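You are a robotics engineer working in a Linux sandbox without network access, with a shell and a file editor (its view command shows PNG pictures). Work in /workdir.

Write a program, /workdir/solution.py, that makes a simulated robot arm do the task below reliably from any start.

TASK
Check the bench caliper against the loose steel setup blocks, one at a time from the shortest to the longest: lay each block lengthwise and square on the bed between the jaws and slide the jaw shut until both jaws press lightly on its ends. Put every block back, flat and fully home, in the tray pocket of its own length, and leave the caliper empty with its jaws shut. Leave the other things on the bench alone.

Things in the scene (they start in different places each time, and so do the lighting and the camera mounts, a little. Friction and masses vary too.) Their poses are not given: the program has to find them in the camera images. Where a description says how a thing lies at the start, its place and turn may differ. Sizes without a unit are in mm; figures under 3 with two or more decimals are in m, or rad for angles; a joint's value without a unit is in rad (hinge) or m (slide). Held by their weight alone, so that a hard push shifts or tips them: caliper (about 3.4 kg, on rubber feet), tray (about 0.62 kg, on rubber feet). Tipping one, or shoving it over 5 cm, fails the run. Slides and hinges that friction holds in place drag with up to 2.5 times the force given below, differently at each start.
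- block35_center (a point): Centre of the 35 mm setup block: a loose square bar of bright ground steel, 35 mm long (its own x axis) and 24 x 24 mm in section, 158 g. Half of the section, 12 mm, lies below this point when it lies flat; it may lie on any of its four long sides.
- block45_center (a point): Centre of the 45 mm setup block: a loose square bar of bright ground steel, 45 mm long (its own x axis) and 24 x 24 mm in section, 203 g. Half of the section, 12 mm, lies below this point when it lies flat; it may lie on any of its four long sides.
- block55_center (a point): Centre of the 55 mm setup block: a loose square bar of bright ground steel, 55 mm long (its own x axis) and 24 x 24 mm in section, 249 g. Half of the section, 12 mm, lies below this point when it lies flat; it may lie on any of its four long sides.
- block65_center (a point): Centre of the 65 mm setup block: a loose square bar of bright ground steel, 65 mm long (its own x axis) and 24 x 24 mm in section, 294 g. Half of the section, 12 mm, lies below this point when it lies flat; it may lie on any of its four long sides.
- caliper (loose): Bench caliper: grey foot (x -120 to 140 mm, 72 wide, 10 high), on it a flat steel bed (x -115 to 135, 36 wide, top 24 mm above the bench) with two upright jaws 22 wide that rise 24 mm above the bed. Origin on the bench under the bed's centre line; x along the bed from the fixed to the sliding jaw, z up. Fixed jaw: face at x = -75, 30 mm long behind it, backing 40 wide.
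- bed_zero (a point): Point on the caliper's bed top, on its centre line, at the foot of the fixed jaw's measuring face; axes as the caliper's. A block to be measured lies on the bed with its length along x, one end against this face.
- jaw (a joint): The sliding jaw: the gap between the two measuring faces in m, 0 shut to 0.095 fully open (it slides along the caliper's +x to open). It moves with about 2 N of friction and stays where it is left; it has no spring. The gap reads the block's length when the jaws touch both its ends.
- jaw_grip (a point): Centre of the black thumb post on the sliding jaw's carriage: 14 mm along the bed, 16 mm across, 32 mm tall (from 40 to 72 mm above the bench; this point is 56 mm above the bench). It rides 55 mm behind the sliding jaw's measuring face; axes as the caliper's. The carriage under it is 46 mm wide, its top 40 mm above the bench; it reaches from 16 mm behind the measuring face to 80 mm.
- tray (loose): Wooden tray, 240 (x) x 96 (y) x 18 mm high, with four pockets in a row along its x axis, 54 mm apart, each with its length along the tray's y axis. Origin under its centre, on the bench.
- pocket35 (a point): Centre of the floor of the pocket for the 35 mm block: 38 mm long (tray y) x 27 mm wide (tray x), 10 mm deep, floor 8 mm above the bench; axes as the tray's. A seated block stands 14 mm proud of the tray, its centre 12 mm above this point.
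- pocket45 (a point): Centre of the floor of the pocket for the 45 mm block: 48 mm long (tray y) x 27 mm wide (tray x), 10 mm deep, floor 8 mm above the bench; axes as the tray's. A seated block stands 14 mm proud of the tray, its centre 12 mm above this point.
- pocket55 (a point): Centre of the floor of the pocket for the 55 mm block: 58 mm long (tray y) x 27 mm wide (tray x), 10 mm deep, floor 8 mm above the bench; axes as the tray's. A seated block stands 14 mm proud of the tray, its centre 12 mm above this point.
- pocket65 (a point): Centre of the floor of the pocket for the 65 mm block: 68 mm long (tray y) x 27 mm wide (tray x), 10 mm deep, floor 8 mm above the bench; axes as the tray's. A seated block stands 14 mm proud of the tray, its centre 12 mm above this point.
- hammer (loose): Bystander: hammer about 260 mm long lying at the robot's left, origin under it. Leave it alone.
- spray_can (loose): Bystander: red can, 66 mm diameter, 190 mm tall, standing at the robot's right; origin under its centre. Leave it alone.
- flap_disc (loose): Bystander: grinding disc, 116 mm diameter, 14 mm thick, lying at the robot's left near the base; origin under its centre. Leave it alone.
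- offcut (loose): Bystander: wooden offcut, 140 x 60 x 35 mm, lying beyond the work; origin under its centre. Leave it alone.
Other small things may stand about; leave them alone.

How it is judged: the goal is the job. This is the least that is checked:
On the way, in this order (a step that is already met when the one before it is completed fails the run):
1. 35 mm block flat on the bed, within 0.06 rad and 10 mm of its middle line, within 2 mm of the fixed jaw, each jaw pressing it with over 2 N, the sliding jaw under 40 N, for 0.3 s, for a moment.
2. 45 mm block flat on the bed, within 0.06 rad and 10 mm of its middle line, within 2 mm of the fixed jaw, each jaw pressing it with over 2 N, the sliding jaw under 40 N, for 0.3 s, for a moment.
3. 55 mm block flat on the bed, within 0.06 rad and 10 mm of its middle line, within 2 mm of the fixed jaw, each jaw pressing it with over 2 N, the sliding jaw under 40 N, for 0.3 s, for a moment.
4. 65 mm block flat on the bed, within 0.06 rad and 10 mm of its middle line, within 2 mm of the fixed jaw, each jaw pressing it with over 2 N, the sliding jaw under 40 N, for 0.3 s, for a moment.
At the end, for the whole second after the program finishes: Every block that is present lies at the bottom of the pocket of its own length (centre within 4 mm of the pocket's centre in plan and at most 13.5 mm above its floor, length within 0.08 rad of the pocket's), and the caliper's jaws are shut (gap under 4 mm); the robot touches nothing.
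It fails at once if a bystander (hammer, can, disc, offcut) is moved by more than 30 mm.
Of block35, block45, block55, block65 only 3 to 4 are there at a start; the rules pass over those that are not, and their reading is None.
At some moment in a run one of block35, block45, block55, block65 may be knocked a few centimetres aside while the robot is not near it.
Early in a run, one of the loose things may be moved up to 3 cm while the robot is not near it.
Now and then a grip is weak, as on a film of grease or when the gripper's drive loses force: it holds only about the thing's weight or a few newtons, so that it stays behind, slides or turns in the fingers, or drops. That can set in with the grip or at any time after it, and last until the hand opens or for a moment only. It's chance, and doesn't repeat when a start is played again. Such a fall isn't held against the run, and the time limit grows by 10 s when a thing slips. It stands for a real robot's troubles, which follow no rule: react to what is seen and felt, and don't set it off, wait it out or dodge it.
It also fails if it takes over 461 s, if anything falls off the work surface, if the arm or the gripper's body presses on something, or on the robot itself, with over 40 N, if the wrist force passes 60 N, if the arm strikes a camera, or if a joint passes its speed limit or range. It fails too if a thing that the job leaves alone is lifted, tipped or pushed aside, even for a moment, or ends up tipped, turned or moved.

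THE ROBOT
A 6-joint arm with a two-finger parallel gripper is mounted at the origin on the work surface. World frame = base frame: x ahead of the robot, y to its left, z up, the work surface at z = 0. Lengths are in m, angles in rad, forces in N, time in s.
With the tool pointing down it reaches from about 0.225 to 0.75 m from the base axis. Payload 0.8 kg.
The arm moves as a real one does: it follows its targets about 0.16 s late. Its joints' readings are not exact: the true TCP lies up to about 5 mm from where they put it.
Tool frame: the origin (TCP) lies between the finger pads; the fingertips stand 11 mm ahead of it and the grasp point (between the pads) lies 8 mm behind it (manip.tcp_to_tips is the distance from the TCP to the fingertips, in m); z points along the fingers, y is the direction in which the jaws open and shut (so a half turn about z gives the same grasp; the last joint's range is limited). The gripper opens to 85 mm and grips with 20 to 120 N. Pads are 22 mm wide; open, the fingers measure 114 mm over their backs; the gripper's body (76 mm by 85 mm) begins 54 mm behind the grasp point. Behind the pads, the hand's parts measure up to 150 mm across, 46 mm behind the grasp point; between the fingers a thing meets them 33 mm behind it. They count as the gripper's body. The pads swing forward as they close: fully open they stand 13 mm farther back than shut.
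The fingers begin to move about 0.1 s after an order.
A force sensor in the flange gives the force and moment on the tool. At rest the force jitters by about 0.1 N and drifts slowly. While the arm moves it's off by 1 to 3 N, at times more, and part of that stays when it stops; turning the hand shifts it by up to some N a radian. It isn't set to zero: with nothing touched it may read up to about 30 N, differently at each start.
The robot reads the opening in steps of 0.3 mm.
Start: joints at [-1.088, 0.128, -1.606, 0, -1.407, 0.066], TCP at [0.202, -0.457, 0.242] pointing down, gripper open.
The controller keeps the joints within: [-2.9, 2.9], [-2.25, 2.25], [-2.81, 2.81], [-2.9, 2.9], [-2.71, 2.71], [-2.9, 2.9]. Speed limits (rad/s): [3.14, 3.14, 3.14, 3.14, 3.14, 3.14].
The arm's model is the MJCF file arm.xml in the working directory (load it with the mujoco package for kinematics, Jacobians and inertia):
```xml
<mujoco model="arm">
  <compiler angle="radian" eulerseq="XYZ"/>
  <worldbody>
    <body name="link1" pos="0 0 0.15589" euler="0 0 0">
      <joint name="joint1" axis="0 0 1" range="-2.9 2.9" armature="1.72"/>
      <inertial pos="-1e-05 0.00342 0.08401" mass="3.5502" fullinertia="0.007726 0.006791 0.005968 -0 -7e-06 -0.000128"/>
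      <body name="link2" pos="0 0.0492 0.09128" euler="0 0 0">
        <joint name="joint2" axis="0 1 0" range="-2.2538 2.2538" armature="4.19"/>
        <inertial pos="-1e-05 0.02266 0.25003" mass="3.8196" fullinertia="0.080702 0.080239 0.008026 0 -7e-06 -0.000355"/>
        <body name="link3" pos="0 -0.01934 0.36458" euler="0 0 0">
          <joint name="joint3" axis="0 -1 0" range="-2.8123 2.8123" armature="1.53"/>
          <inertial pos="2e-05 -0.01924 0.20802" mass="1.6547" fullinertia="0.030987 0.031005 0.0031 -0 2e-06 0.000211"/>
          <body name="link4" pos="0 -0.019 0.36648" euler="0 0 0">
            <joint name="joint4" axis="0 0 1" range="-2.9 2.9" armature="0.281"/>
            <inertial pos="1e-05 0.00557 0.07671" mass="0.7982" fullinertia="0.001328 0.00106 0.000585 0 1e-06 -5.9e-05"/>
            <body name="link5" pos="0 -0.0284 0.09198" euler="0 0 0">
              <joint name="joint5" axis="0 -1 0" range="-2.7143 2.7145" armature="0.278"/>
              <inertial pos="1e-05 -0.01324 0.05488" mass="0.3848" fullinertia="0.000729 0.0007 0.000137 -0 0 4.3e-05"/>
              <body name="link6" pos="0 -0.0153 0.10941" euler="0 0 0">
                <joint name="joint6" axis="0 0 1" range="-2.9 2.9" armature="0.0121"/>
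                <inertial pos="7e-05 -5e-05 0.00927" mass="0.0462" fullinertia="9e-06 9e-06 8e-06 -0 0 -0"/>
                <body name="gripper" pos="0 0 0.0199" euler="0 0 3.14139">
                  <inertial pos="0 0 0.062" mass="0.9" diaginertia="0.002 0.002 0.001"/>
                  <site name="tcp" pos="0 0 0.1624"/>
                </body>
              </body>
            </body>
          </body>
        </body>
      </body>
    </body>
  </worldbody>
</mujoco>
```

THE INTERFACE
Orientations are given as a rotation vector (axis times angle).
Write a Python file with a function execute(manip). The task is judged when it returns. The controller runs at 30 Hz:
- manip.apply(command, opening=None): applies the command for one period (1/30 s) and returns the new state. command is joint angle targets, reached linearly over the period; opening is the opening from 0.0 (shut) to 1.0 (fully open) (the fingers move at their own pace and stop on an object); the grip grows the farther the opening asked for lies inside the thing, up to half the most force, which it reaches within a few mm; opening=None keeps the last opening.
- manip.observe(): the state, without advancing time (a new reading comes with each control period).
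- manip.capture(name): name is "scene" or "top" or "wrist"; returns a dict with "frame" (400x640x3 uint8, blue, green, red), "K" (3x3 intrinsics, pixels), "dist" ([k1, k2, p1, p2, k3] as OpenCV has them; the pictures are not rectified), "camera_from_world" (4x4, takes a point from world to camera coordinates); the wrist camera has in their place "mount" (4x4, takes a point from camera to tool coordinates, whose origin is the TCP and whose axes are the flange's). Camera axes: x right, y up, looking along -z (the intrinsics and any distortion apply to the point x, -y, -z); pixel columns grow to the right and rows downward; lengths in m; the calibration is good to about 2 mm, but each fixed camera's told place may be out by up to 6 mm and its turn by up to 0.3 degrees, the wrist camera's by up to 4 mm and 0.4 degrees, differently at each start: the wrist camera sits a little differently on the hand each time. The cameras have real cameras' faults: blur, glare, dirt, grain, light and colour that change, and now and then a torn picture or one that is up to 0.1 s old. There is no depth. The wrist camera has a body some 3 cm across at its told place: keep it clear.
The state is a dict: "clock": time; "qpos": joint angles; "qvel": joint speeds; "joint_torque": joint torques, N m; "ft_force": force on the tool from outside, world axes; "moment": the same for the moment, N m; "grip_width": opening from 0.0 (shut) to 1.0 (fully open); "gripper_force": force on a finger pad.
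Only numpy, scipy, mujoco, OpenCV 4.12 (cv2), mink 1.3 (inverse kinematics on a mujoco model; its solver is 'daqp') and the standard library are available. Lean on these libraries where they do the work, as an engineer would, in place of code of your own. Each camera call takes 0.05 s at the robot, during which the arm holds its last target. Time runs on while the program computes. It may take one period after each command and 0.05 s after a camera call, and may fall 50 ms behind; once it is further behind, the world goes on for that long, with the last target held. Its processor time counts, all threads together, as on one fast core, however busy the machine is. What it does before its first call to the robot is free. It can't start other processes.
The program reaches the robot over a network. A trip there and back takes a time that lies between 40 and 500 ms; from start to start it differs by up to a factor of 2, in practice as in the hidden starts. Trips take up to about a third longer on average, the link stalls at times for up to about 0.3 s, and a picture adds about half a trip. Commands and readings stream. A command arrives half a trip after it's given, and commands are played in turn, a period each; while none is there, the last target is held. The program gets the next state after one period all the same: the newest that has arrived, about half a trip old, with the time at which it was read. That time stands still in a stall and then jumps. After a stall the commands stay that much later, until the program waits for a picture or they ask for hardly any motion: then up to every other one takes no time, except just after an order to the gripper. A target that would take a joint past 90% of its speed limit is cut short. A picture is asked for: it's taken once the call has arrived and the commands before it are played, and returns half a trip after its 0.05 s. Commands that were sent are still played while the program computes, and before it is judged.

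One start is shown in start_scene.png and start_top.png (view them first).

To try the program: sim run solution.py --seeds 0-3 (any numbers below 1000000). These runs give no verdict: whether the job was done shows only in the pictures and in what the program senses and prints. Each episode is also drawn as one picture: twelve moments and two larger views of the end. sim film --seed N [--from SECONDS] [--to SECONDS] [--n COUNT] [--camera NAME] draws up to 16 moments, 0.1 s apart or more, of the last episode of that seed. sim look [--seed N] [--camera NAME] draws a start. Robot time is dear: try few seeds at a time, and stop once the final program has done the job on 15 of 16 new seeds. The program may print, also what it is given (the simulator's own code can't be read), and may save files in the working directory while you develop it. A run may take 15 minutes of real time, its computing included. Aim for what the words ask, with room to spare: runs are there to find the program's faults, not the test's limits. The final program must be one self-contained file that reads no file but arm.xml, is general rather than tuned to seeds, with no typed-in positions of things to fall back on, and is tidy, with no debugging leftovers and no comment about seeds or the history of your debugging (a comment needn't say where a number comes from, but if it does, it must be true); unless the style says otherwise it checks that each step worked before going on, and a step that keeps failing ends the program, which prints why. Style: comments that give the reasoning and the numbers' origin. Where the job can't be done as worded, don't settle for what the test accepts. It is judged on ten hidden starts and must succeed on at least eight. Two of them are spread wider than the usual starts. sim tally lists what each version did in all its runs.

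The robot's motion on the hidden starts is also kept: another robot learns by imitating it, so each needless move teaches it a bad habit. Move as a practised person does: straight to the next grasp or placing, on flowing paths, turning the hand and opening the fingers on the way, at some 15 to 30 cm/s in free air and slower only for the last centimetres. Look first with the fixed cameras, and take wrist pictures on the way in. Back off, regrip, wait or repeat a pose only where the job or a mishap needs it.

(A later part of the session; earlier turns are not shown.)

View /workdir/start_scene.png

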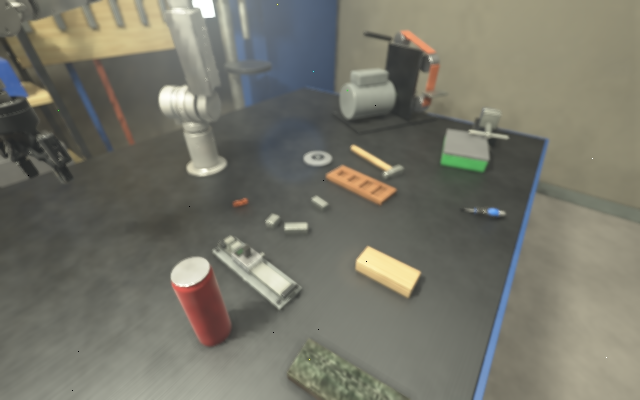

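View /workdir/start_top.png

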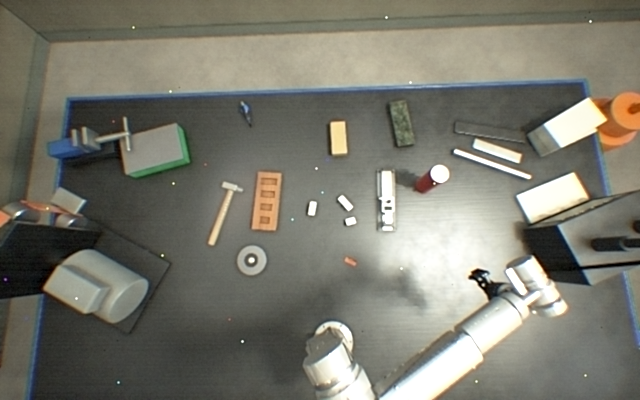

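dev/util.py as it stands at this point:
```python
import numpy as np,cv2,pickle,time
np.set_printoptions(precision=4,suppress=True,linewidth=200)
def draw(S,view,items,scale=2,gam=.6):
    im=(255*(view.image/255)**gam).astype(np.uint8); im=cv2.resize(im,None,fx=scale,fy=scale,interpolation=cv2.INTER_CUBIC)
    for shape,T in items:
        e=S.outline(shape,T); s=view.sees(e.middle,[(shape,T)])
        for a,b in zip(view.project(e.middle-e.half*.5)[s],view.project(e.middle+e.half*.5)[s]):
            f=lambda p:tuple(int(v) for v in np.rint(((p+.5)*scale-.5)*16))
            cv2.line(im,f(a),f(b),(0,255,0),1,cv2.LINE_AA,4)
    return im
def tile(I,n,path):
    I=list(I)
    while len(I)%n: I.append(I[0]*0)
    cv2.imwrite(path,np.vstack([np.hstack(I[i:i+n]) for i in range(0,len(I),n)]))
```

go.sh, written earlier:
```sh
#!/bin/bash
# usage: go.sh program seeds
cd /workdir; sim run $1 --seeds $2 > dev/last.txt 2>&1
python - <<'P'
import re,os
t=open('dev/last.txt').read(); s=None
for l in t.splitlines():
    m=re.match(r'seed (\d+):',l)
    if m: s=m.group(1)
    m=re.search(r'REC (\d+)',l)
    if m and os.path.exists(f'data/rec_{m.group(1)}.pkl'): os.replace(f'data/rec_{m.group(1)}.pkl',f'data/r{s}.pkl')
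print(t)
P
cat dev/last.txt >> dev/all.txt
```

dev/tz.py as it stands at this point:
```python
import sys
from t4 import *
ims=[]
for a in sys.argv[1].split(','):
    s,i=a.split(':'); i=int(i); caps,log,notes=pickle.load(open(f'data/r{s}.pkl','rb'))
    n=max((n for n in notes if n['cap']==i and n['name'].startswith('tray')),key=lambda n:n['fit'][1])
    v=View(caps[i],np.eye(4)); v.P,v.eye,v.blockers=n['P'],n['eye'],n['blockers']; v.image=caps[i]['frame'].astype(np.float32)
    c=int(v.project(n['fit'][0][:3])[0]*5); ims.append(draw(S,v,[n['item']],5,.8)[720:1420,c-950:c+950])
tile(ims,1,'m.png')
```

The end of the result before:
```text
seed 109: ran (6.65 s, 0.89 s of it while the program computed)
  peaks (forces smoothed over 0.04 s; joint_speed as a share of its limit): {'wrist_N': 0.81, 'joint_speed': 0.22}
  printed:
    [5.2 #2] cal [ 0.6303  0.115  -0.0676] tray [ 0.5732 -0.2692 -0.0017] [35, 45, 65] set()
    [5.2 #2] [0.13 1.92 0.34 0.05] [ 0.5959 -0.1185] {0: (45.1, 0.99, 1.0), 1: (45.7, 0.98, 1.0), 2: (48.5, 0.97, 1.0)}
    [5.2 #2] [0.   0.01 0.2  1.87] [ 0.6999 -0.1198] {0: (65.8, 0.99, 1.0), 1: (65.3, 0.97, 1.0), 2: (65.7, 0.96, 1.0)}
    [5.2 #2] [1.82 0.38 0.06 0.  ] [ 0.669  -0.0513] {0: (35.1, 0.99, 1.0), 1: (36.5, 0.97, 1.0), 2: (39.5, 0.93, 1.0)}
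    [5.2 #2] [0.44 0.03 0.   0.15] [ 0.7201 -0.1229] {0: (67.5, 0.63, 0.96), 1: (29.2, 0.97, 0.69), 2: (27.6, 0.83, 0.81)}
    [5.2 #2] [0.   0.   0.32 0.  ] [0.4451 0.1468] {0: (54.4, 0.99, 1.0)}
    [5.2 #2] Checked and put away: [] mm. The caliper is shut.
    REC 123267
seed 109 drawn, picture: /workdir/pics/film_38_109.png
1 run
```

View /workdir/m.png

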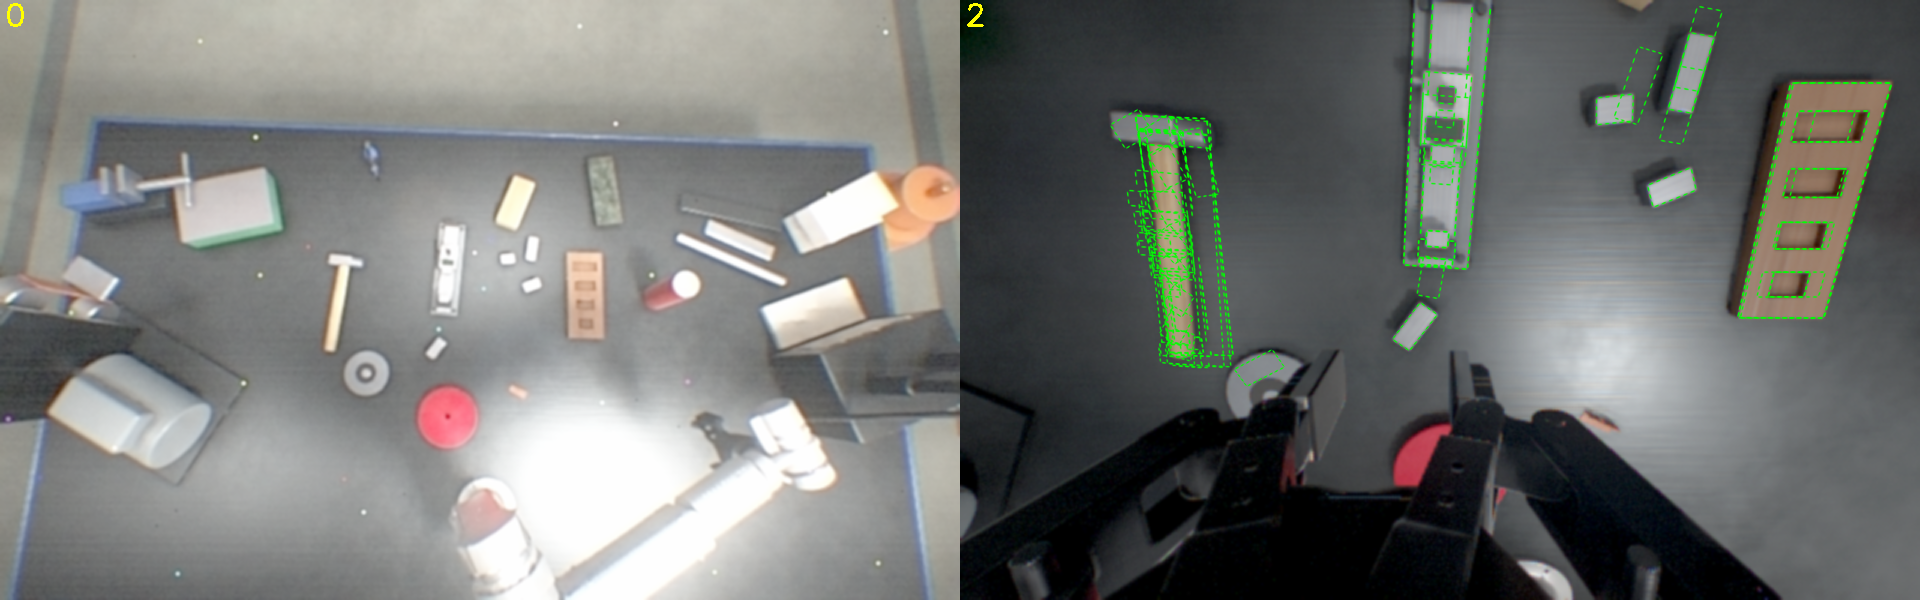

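```bash
cd /workdir && dev/go.sh dev/look.py 300-323 | grep -c REC; cat > dev/tops.py <<'P'
import sys
from util import *
ims=[]
for s in sys.argv[2:]:
    im=pickle.load(open(f'data/r{s}.pkl','rb'))[0][int(sys.argv[1])]['frame']
    im=cv2.resize(im[90:310,170:500] if sys.argv[1]=='0' else (255*(im/255)**.7).astype(np.uint8),(480,300)); cv2.putText(im,s,(3,20),0,.7,(0,255,255),2); ims.append(im)
tile(ims,4,'m.png')
P
python dev/tops.py 2 $(seq 300 323); grep ' cal ' dev/last.txt | cut -c13-
```

View /workdir/m.png

```text
24
 cal [ 0.5076  0.2867 -0.0923] tray [ 0.5002 -0.1676  0.0776] [35, 45, 55, 65] {35}
 cal [0.5815 0.2232 0.1746] tray [ 0.5591 -0.2274 -0.18  ] [35, 45, 55, 65] set()
 cal [ 0.485  -0.3406  0.1243] tray [ 0.5907  0.2636 -0.1417] [35, 45, 55, 65] set()
 cal [ 0.6098  0.2683 -0.0789] tray [ 0.5432 -0.3376  0.1289] [35, 45, 55, 65] set()
 cal [ 0.549  -0.2541  0.0544] tray [ 0.4515  0.2763 -0.1912] [35, 45, 55] set()
 cal [0.5107 0.1758 0.0283] tray [ 0.592  -0.2514  0.0159] [35, 45, 55, 65] set()
 cal [0.4983 0.2974 0.1504] tray [ 0.5208 -0.2491 -0.191 ] [35, 55, 65] set()
 cal [ 0.5366 -0.2497  0.1651] tray [0.4933 0.2083 0.1475] [35, 45, 55] set()
 cal [0.6165 0.1212 0.0084] tray [ 0.4775 -0.1799  0.113 ] [35, 45, 55] set()
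 cal [ 0.547  -0.2347  0.0451] tray [ 0.5471  0.2151 -0.0781] [35, 45, 55, 65] set()
 cal [ 0.6044 -0.2539  0.0739] tray [0.5362 0.1949 0.0781] [35, 45, 65] {35}
 cal [ 0.6372 -0.2372  0.0797] tray [ 0.4854  0.173  -0.166 ] [35, 45, 55, 65] set()
 cal [ 0.4642 -0.2286 -0.1927] tray [0.4727 0.2801 0.0491] [35, 45, 55] set()
 cal [ 0.5705 -0.307  -0.0302] tray [0.5453 0.2508 0.0857] [35, 45, 65] {65}
 cal [0.4977 0.2081 0.0352] tray [ 0.5182 -0.3269 -0.0878] [35, 45, 55] set()
 cal [ 0.5669 -0.1774  0.0077] tray [0.5301 0.2185 0.1601] [35, 45, 55, 65] set()
 cal [0.4942 0.2045 0.127 ] tray [ 0.5123 -0.2129 -0.0763] [35, 45, 55, 65] set()
 cal [ 0.6876 -0.1667 -0.1606] tray [ 0.5272  0.3181 -0.0011] [35, 45, 55, 65] set()
 cal [ 0.4675  0.273  -0.0761] tray [ 0.4518 -0.3031  0.0774] [35, 45, 55, 65] set()
 cal [0.5438 0.3061 0.062 ] tray [ 0.5024 -0.3216  0.1312] [35, 45, 55, 65] set()
 cal [ 0.5648  0.1974 -0.0947] tray [ 0.5516 -0.215  -0.0059] [35, 45, 65] set()
 cal [0.6049 0.1618 0.1   ] tray [ 0.469  -0.2036  0.1777] [35, 45, 65] set()
```

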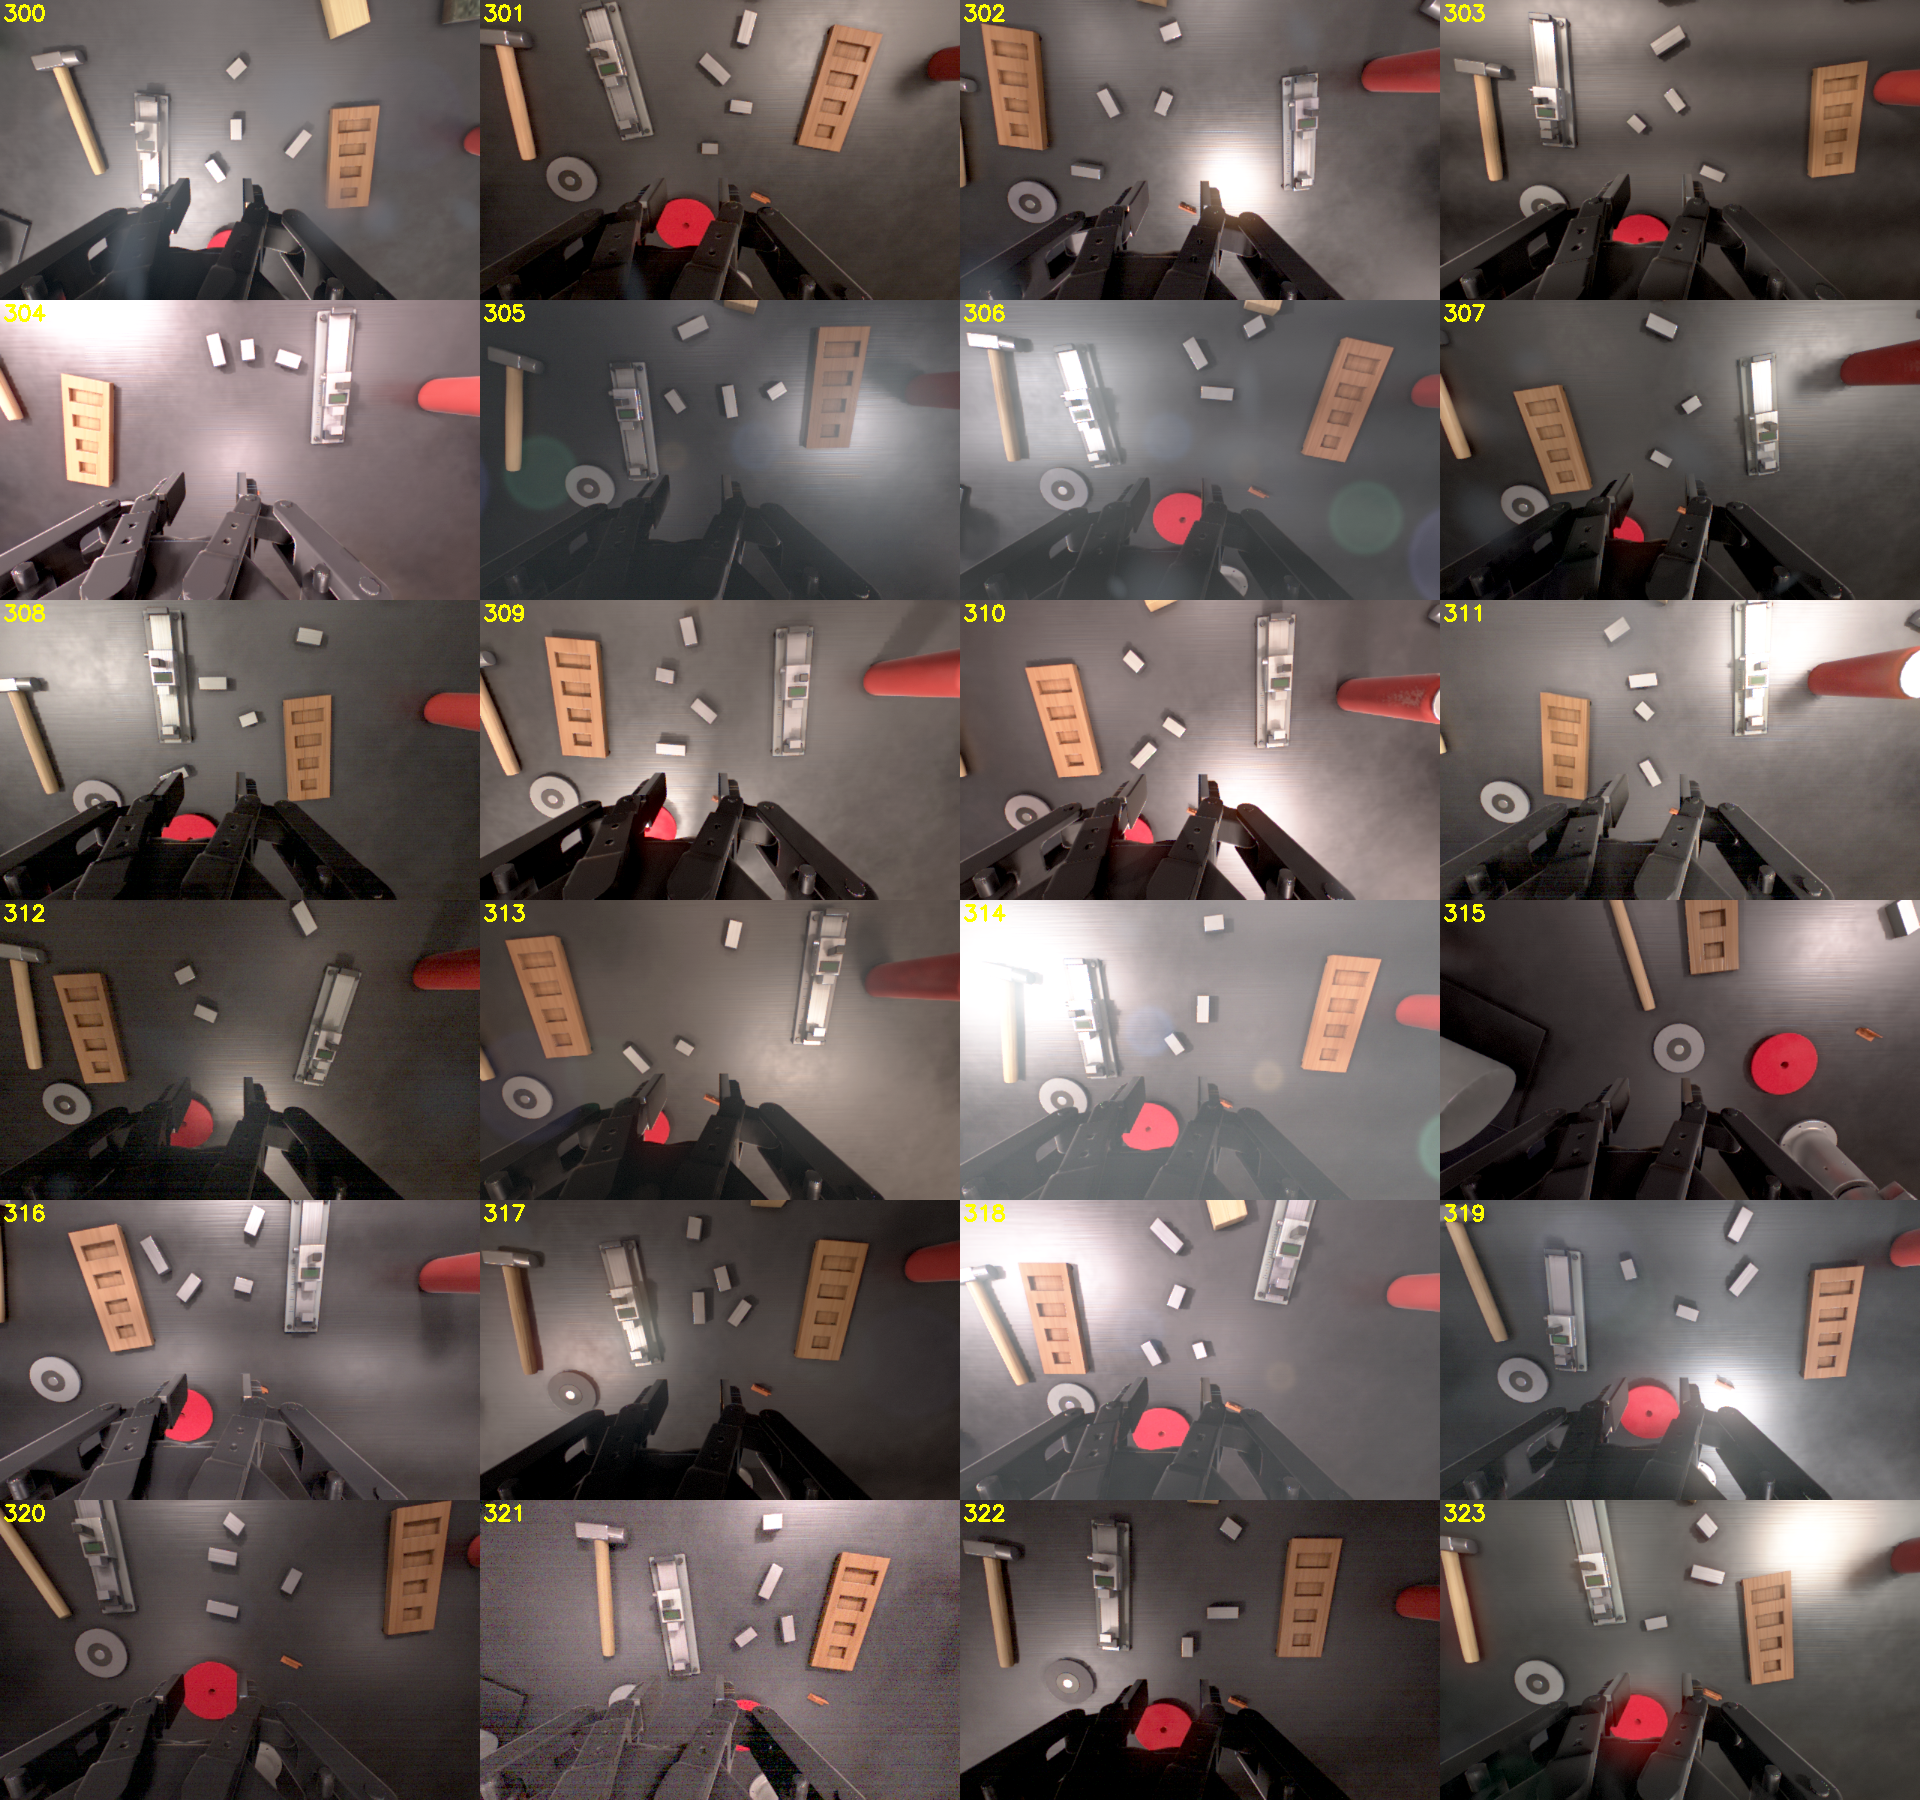

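```bash
cd /workdir && for s in 300 308 310 313 315 321; do grep -A9 "^seed $s:" dev/last.txt | grep -v 'peaks\|printed' | cut -c1-170; done; python dev/tops.py 0 $(seq 300 323); cp m.png m0.png; python dev/tops.py 1 $(seq 300 323)
```

View /workdir/m0.png

View /workdir/m.png

```text
seed 300: ran (7.08 s, 0.87 s of it while the program computed)
    [5.6 #2] cal [ 0.5076  0.2867 -0.0923] tray [ 0.5002 -0.1676  0.0776] [35, 45, 55, 65] {35}
    [5.6 #2] [0.17 1.86 0.27 0.04] [0.5736 0.095 ] {0: (44.6, 0.99, 1.0), 1: (44.3, 0.99, 1.0), 2: (48.2, 0.92, 1.0)}
    [5.6 #2] [0.02 0.2  1.85 0.18] [0.478  0.1428] {0: (54.8, 0.98, 1.0), 1: (55.0, 0.98, 1.0), 2: (54.6, 0.87, 1.0)}
    [5.6 #2] [0.   0.   0.07 1.81] [ 0.5413 -0.0409] {0: (64.9, 0.99, 1.0), 1: (65.6, 0.98, 1.0), 2: (72.3, 0.93, 1.0)}
    [5.6 #2] [0.94 0.31 0.05 0.  ] [0.662  0.0955] {1: (35.1, 0.98, 1.0), 2: (38.3, 0.94, 1.0)}
    [5.6 #2] [0.93 0.   0.   0.  ] [0.6953 0.0934] {0: (35.4, 0.99, 1.0)}
    [5.6 #2] Checked and put away: [] mm. The caliper is shut.
seed 308: ran (6.48 s, 0.64 s of it while the program computed)
    [5.0 #2] cal [0.6165 0.1212 0.0084] tray [ 0.4775 -0.1799  0.113 ] [35, 45, 55] set()
    [5.0 #2] [0.24 1.92 0.21 0.01] [ 0.709  -0.1583] {0: (45.6, 0.99, 1.0), 1: (45.3, 0.99, 1.0), 2: (44.3, 0.96, 1.0)}
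    [5.0 #2] [1.91 0.27 0.02 0.  ] [ 0.5518 -0.0435] {0: (34.9, 0.99, 1.0), 1: (36.0, 0.99, 1.0), 2: (36.0, 0.92, 1.0)}
    [5.0 #2] [0.01 0.17 1.85 0.29] [0.6245 0.0291] {0: (55.7, 0.99, 1.0), 1: (56.5, 0.99, 1.0), 2: (55.9, 0.93, 1.0)}
    [5.0 #2] [0.   0.   0.05 0.31] [0.41   0.1289] {1: (64.6, 0.98, 1.0), 2: (69.0, 0.85, 1.0)}
    [5.0 #2] [0.   0.   0.   0.08] [0.6363 0.0521] {1: (72.4, 0.7, 0.92)}
    [5.0 #2] Checked and put away: [] mm. The caliper is shut.
seed 310: ran (5.85 s, 0.63 s of it while the program computed)
    [4.4 #2] cal [ 0.6044 -0.2539  0.0739] tray [0.5362 0.1949 0.0781] [35, 45, 65] {35}
    [4.4 #2] [0.14 1.83 0.22 0.03] [ 0.5324 -0.0419] {0: (45.4, 0.99, 1.0), 1: (44.8, 0.99, 1.0), 2: (47.4, 0.84, 1.0)}
    [4.4 #2] [0.   0.   0.14 1.74] [0.4684 0.0284] {0: (63.8, 0.99, 1.0), 1: (64.4, 0.99, 1.0), 2: (70.3, 0.96, 1.0)}
    [4.4 #2] [0.91 0.23 0.02 0.  ] [0.6661 0.0086] {1: (35.6, 0.99, 1.0), 2: (36.2, 0.86, 1.0)}
    [4.4 #2] [0.91 0.   0.   0.  ] [0.6625 0.0326] {0: (35.6, 0.99, 1.0)}
    [4.4 #2] [0.2  0.1  0.12 0.06] [0.4815 0.0173] {1: (28.4, 0.85, 0.81), 2: (52.6, 0.68, 1.0)}
    [4.4 #2] Checked and put away: [] mm. The caliper is shut.
seed 313: ran (5.88 s, 0.95 s of it while the program computed)
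    [4.5 #2] cal [ 0.5705 -0.307  -0.0302] tray [0.5453 0.2508 0.0857] [35, 45, 65] {65}
    [4.5 #2] [0.15 1.88 0.32 0.03] [ 0.6693 -0.1287] {0: (45.0, 0.99, 1.0), 1: (46.6, 0.97, 1.0), 2: (46.8, 0.94, 1.0)}
    [4.5 #2] [1.76 0.24 0.02 0.  ] [ 0.4475 -0.0255] {0: (35.2, 0.99, 1.0), 1: (36.6, 0.97, 1.0), 2: (35.8, 0.81, 1.0)}
    [4.5 #2] [0.   0.02 0.69 0.87] [0.4236 0.0859] {0: (54.5, 0.85, 1.0), 1: (65.8, 0.98, 1.0), 2: (65.1, 0.8, 1.0)}
    [4.5 #2] [0.24 0.05 0.16 0.12] [0.4029 0.0702] {0: (57.9, 0.71, 0.7), 1: (28.8, 0.96, 0.75)}
    [4.5 #2] [0.06 0.02 0.   0.  ] [0.3849 0.452 ] {1: (34.9, 0.55, 1.0), 2: (34.0, 0.63, 1.0)}
    [4.5 #2] Checked and put away: [] mm. The caliper is shut.
seed 315: ran (12.71 s, 1.87 s of it while the program computed)
    [10.8 #4] Giving up: the caliper and at least three blocks were not found.
    REC 4486326
seed 316: ran (6.01 s, 0.68 s of it while the program computed)
    [4.6 #2] cal [ 0.5669 -0.1774  0.0077] tray [0.5301 0.2185 0.1601] [35, 45, 55, 65] set()
    [4.6 #2] [0.   0.03 0.24 1.89] [0.6007 0.1225] {0: (64.6, 0.99, 1.0), 1: (65.0, 0.98, 1.0), 2: (63.3, 0.9, 1.0)}
seed 321: ran (11.8 s, 2.07 s of it while the program computed)
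    [10.0 #4] Giving up: the caliper and at least three blocks were not found.
    REC 1508297
seed 322: ran (6.51 s, 0.78 s of it while the program computed)
    [5.1 #2] cal [ 0.5648  0.1974 -0.0947] tray [ 0.5516 -0.215  -0.0059] [35, 45, 65] set()
    [5.1 #2] [0.   0.01 0.13 1.85] [ 0.5307 -0.0367] {0: (65.4, 0.99, 1.0), 1: (65.6, 0.99, 1.0), 2: (67.1, 0.85, 1.0)}
```

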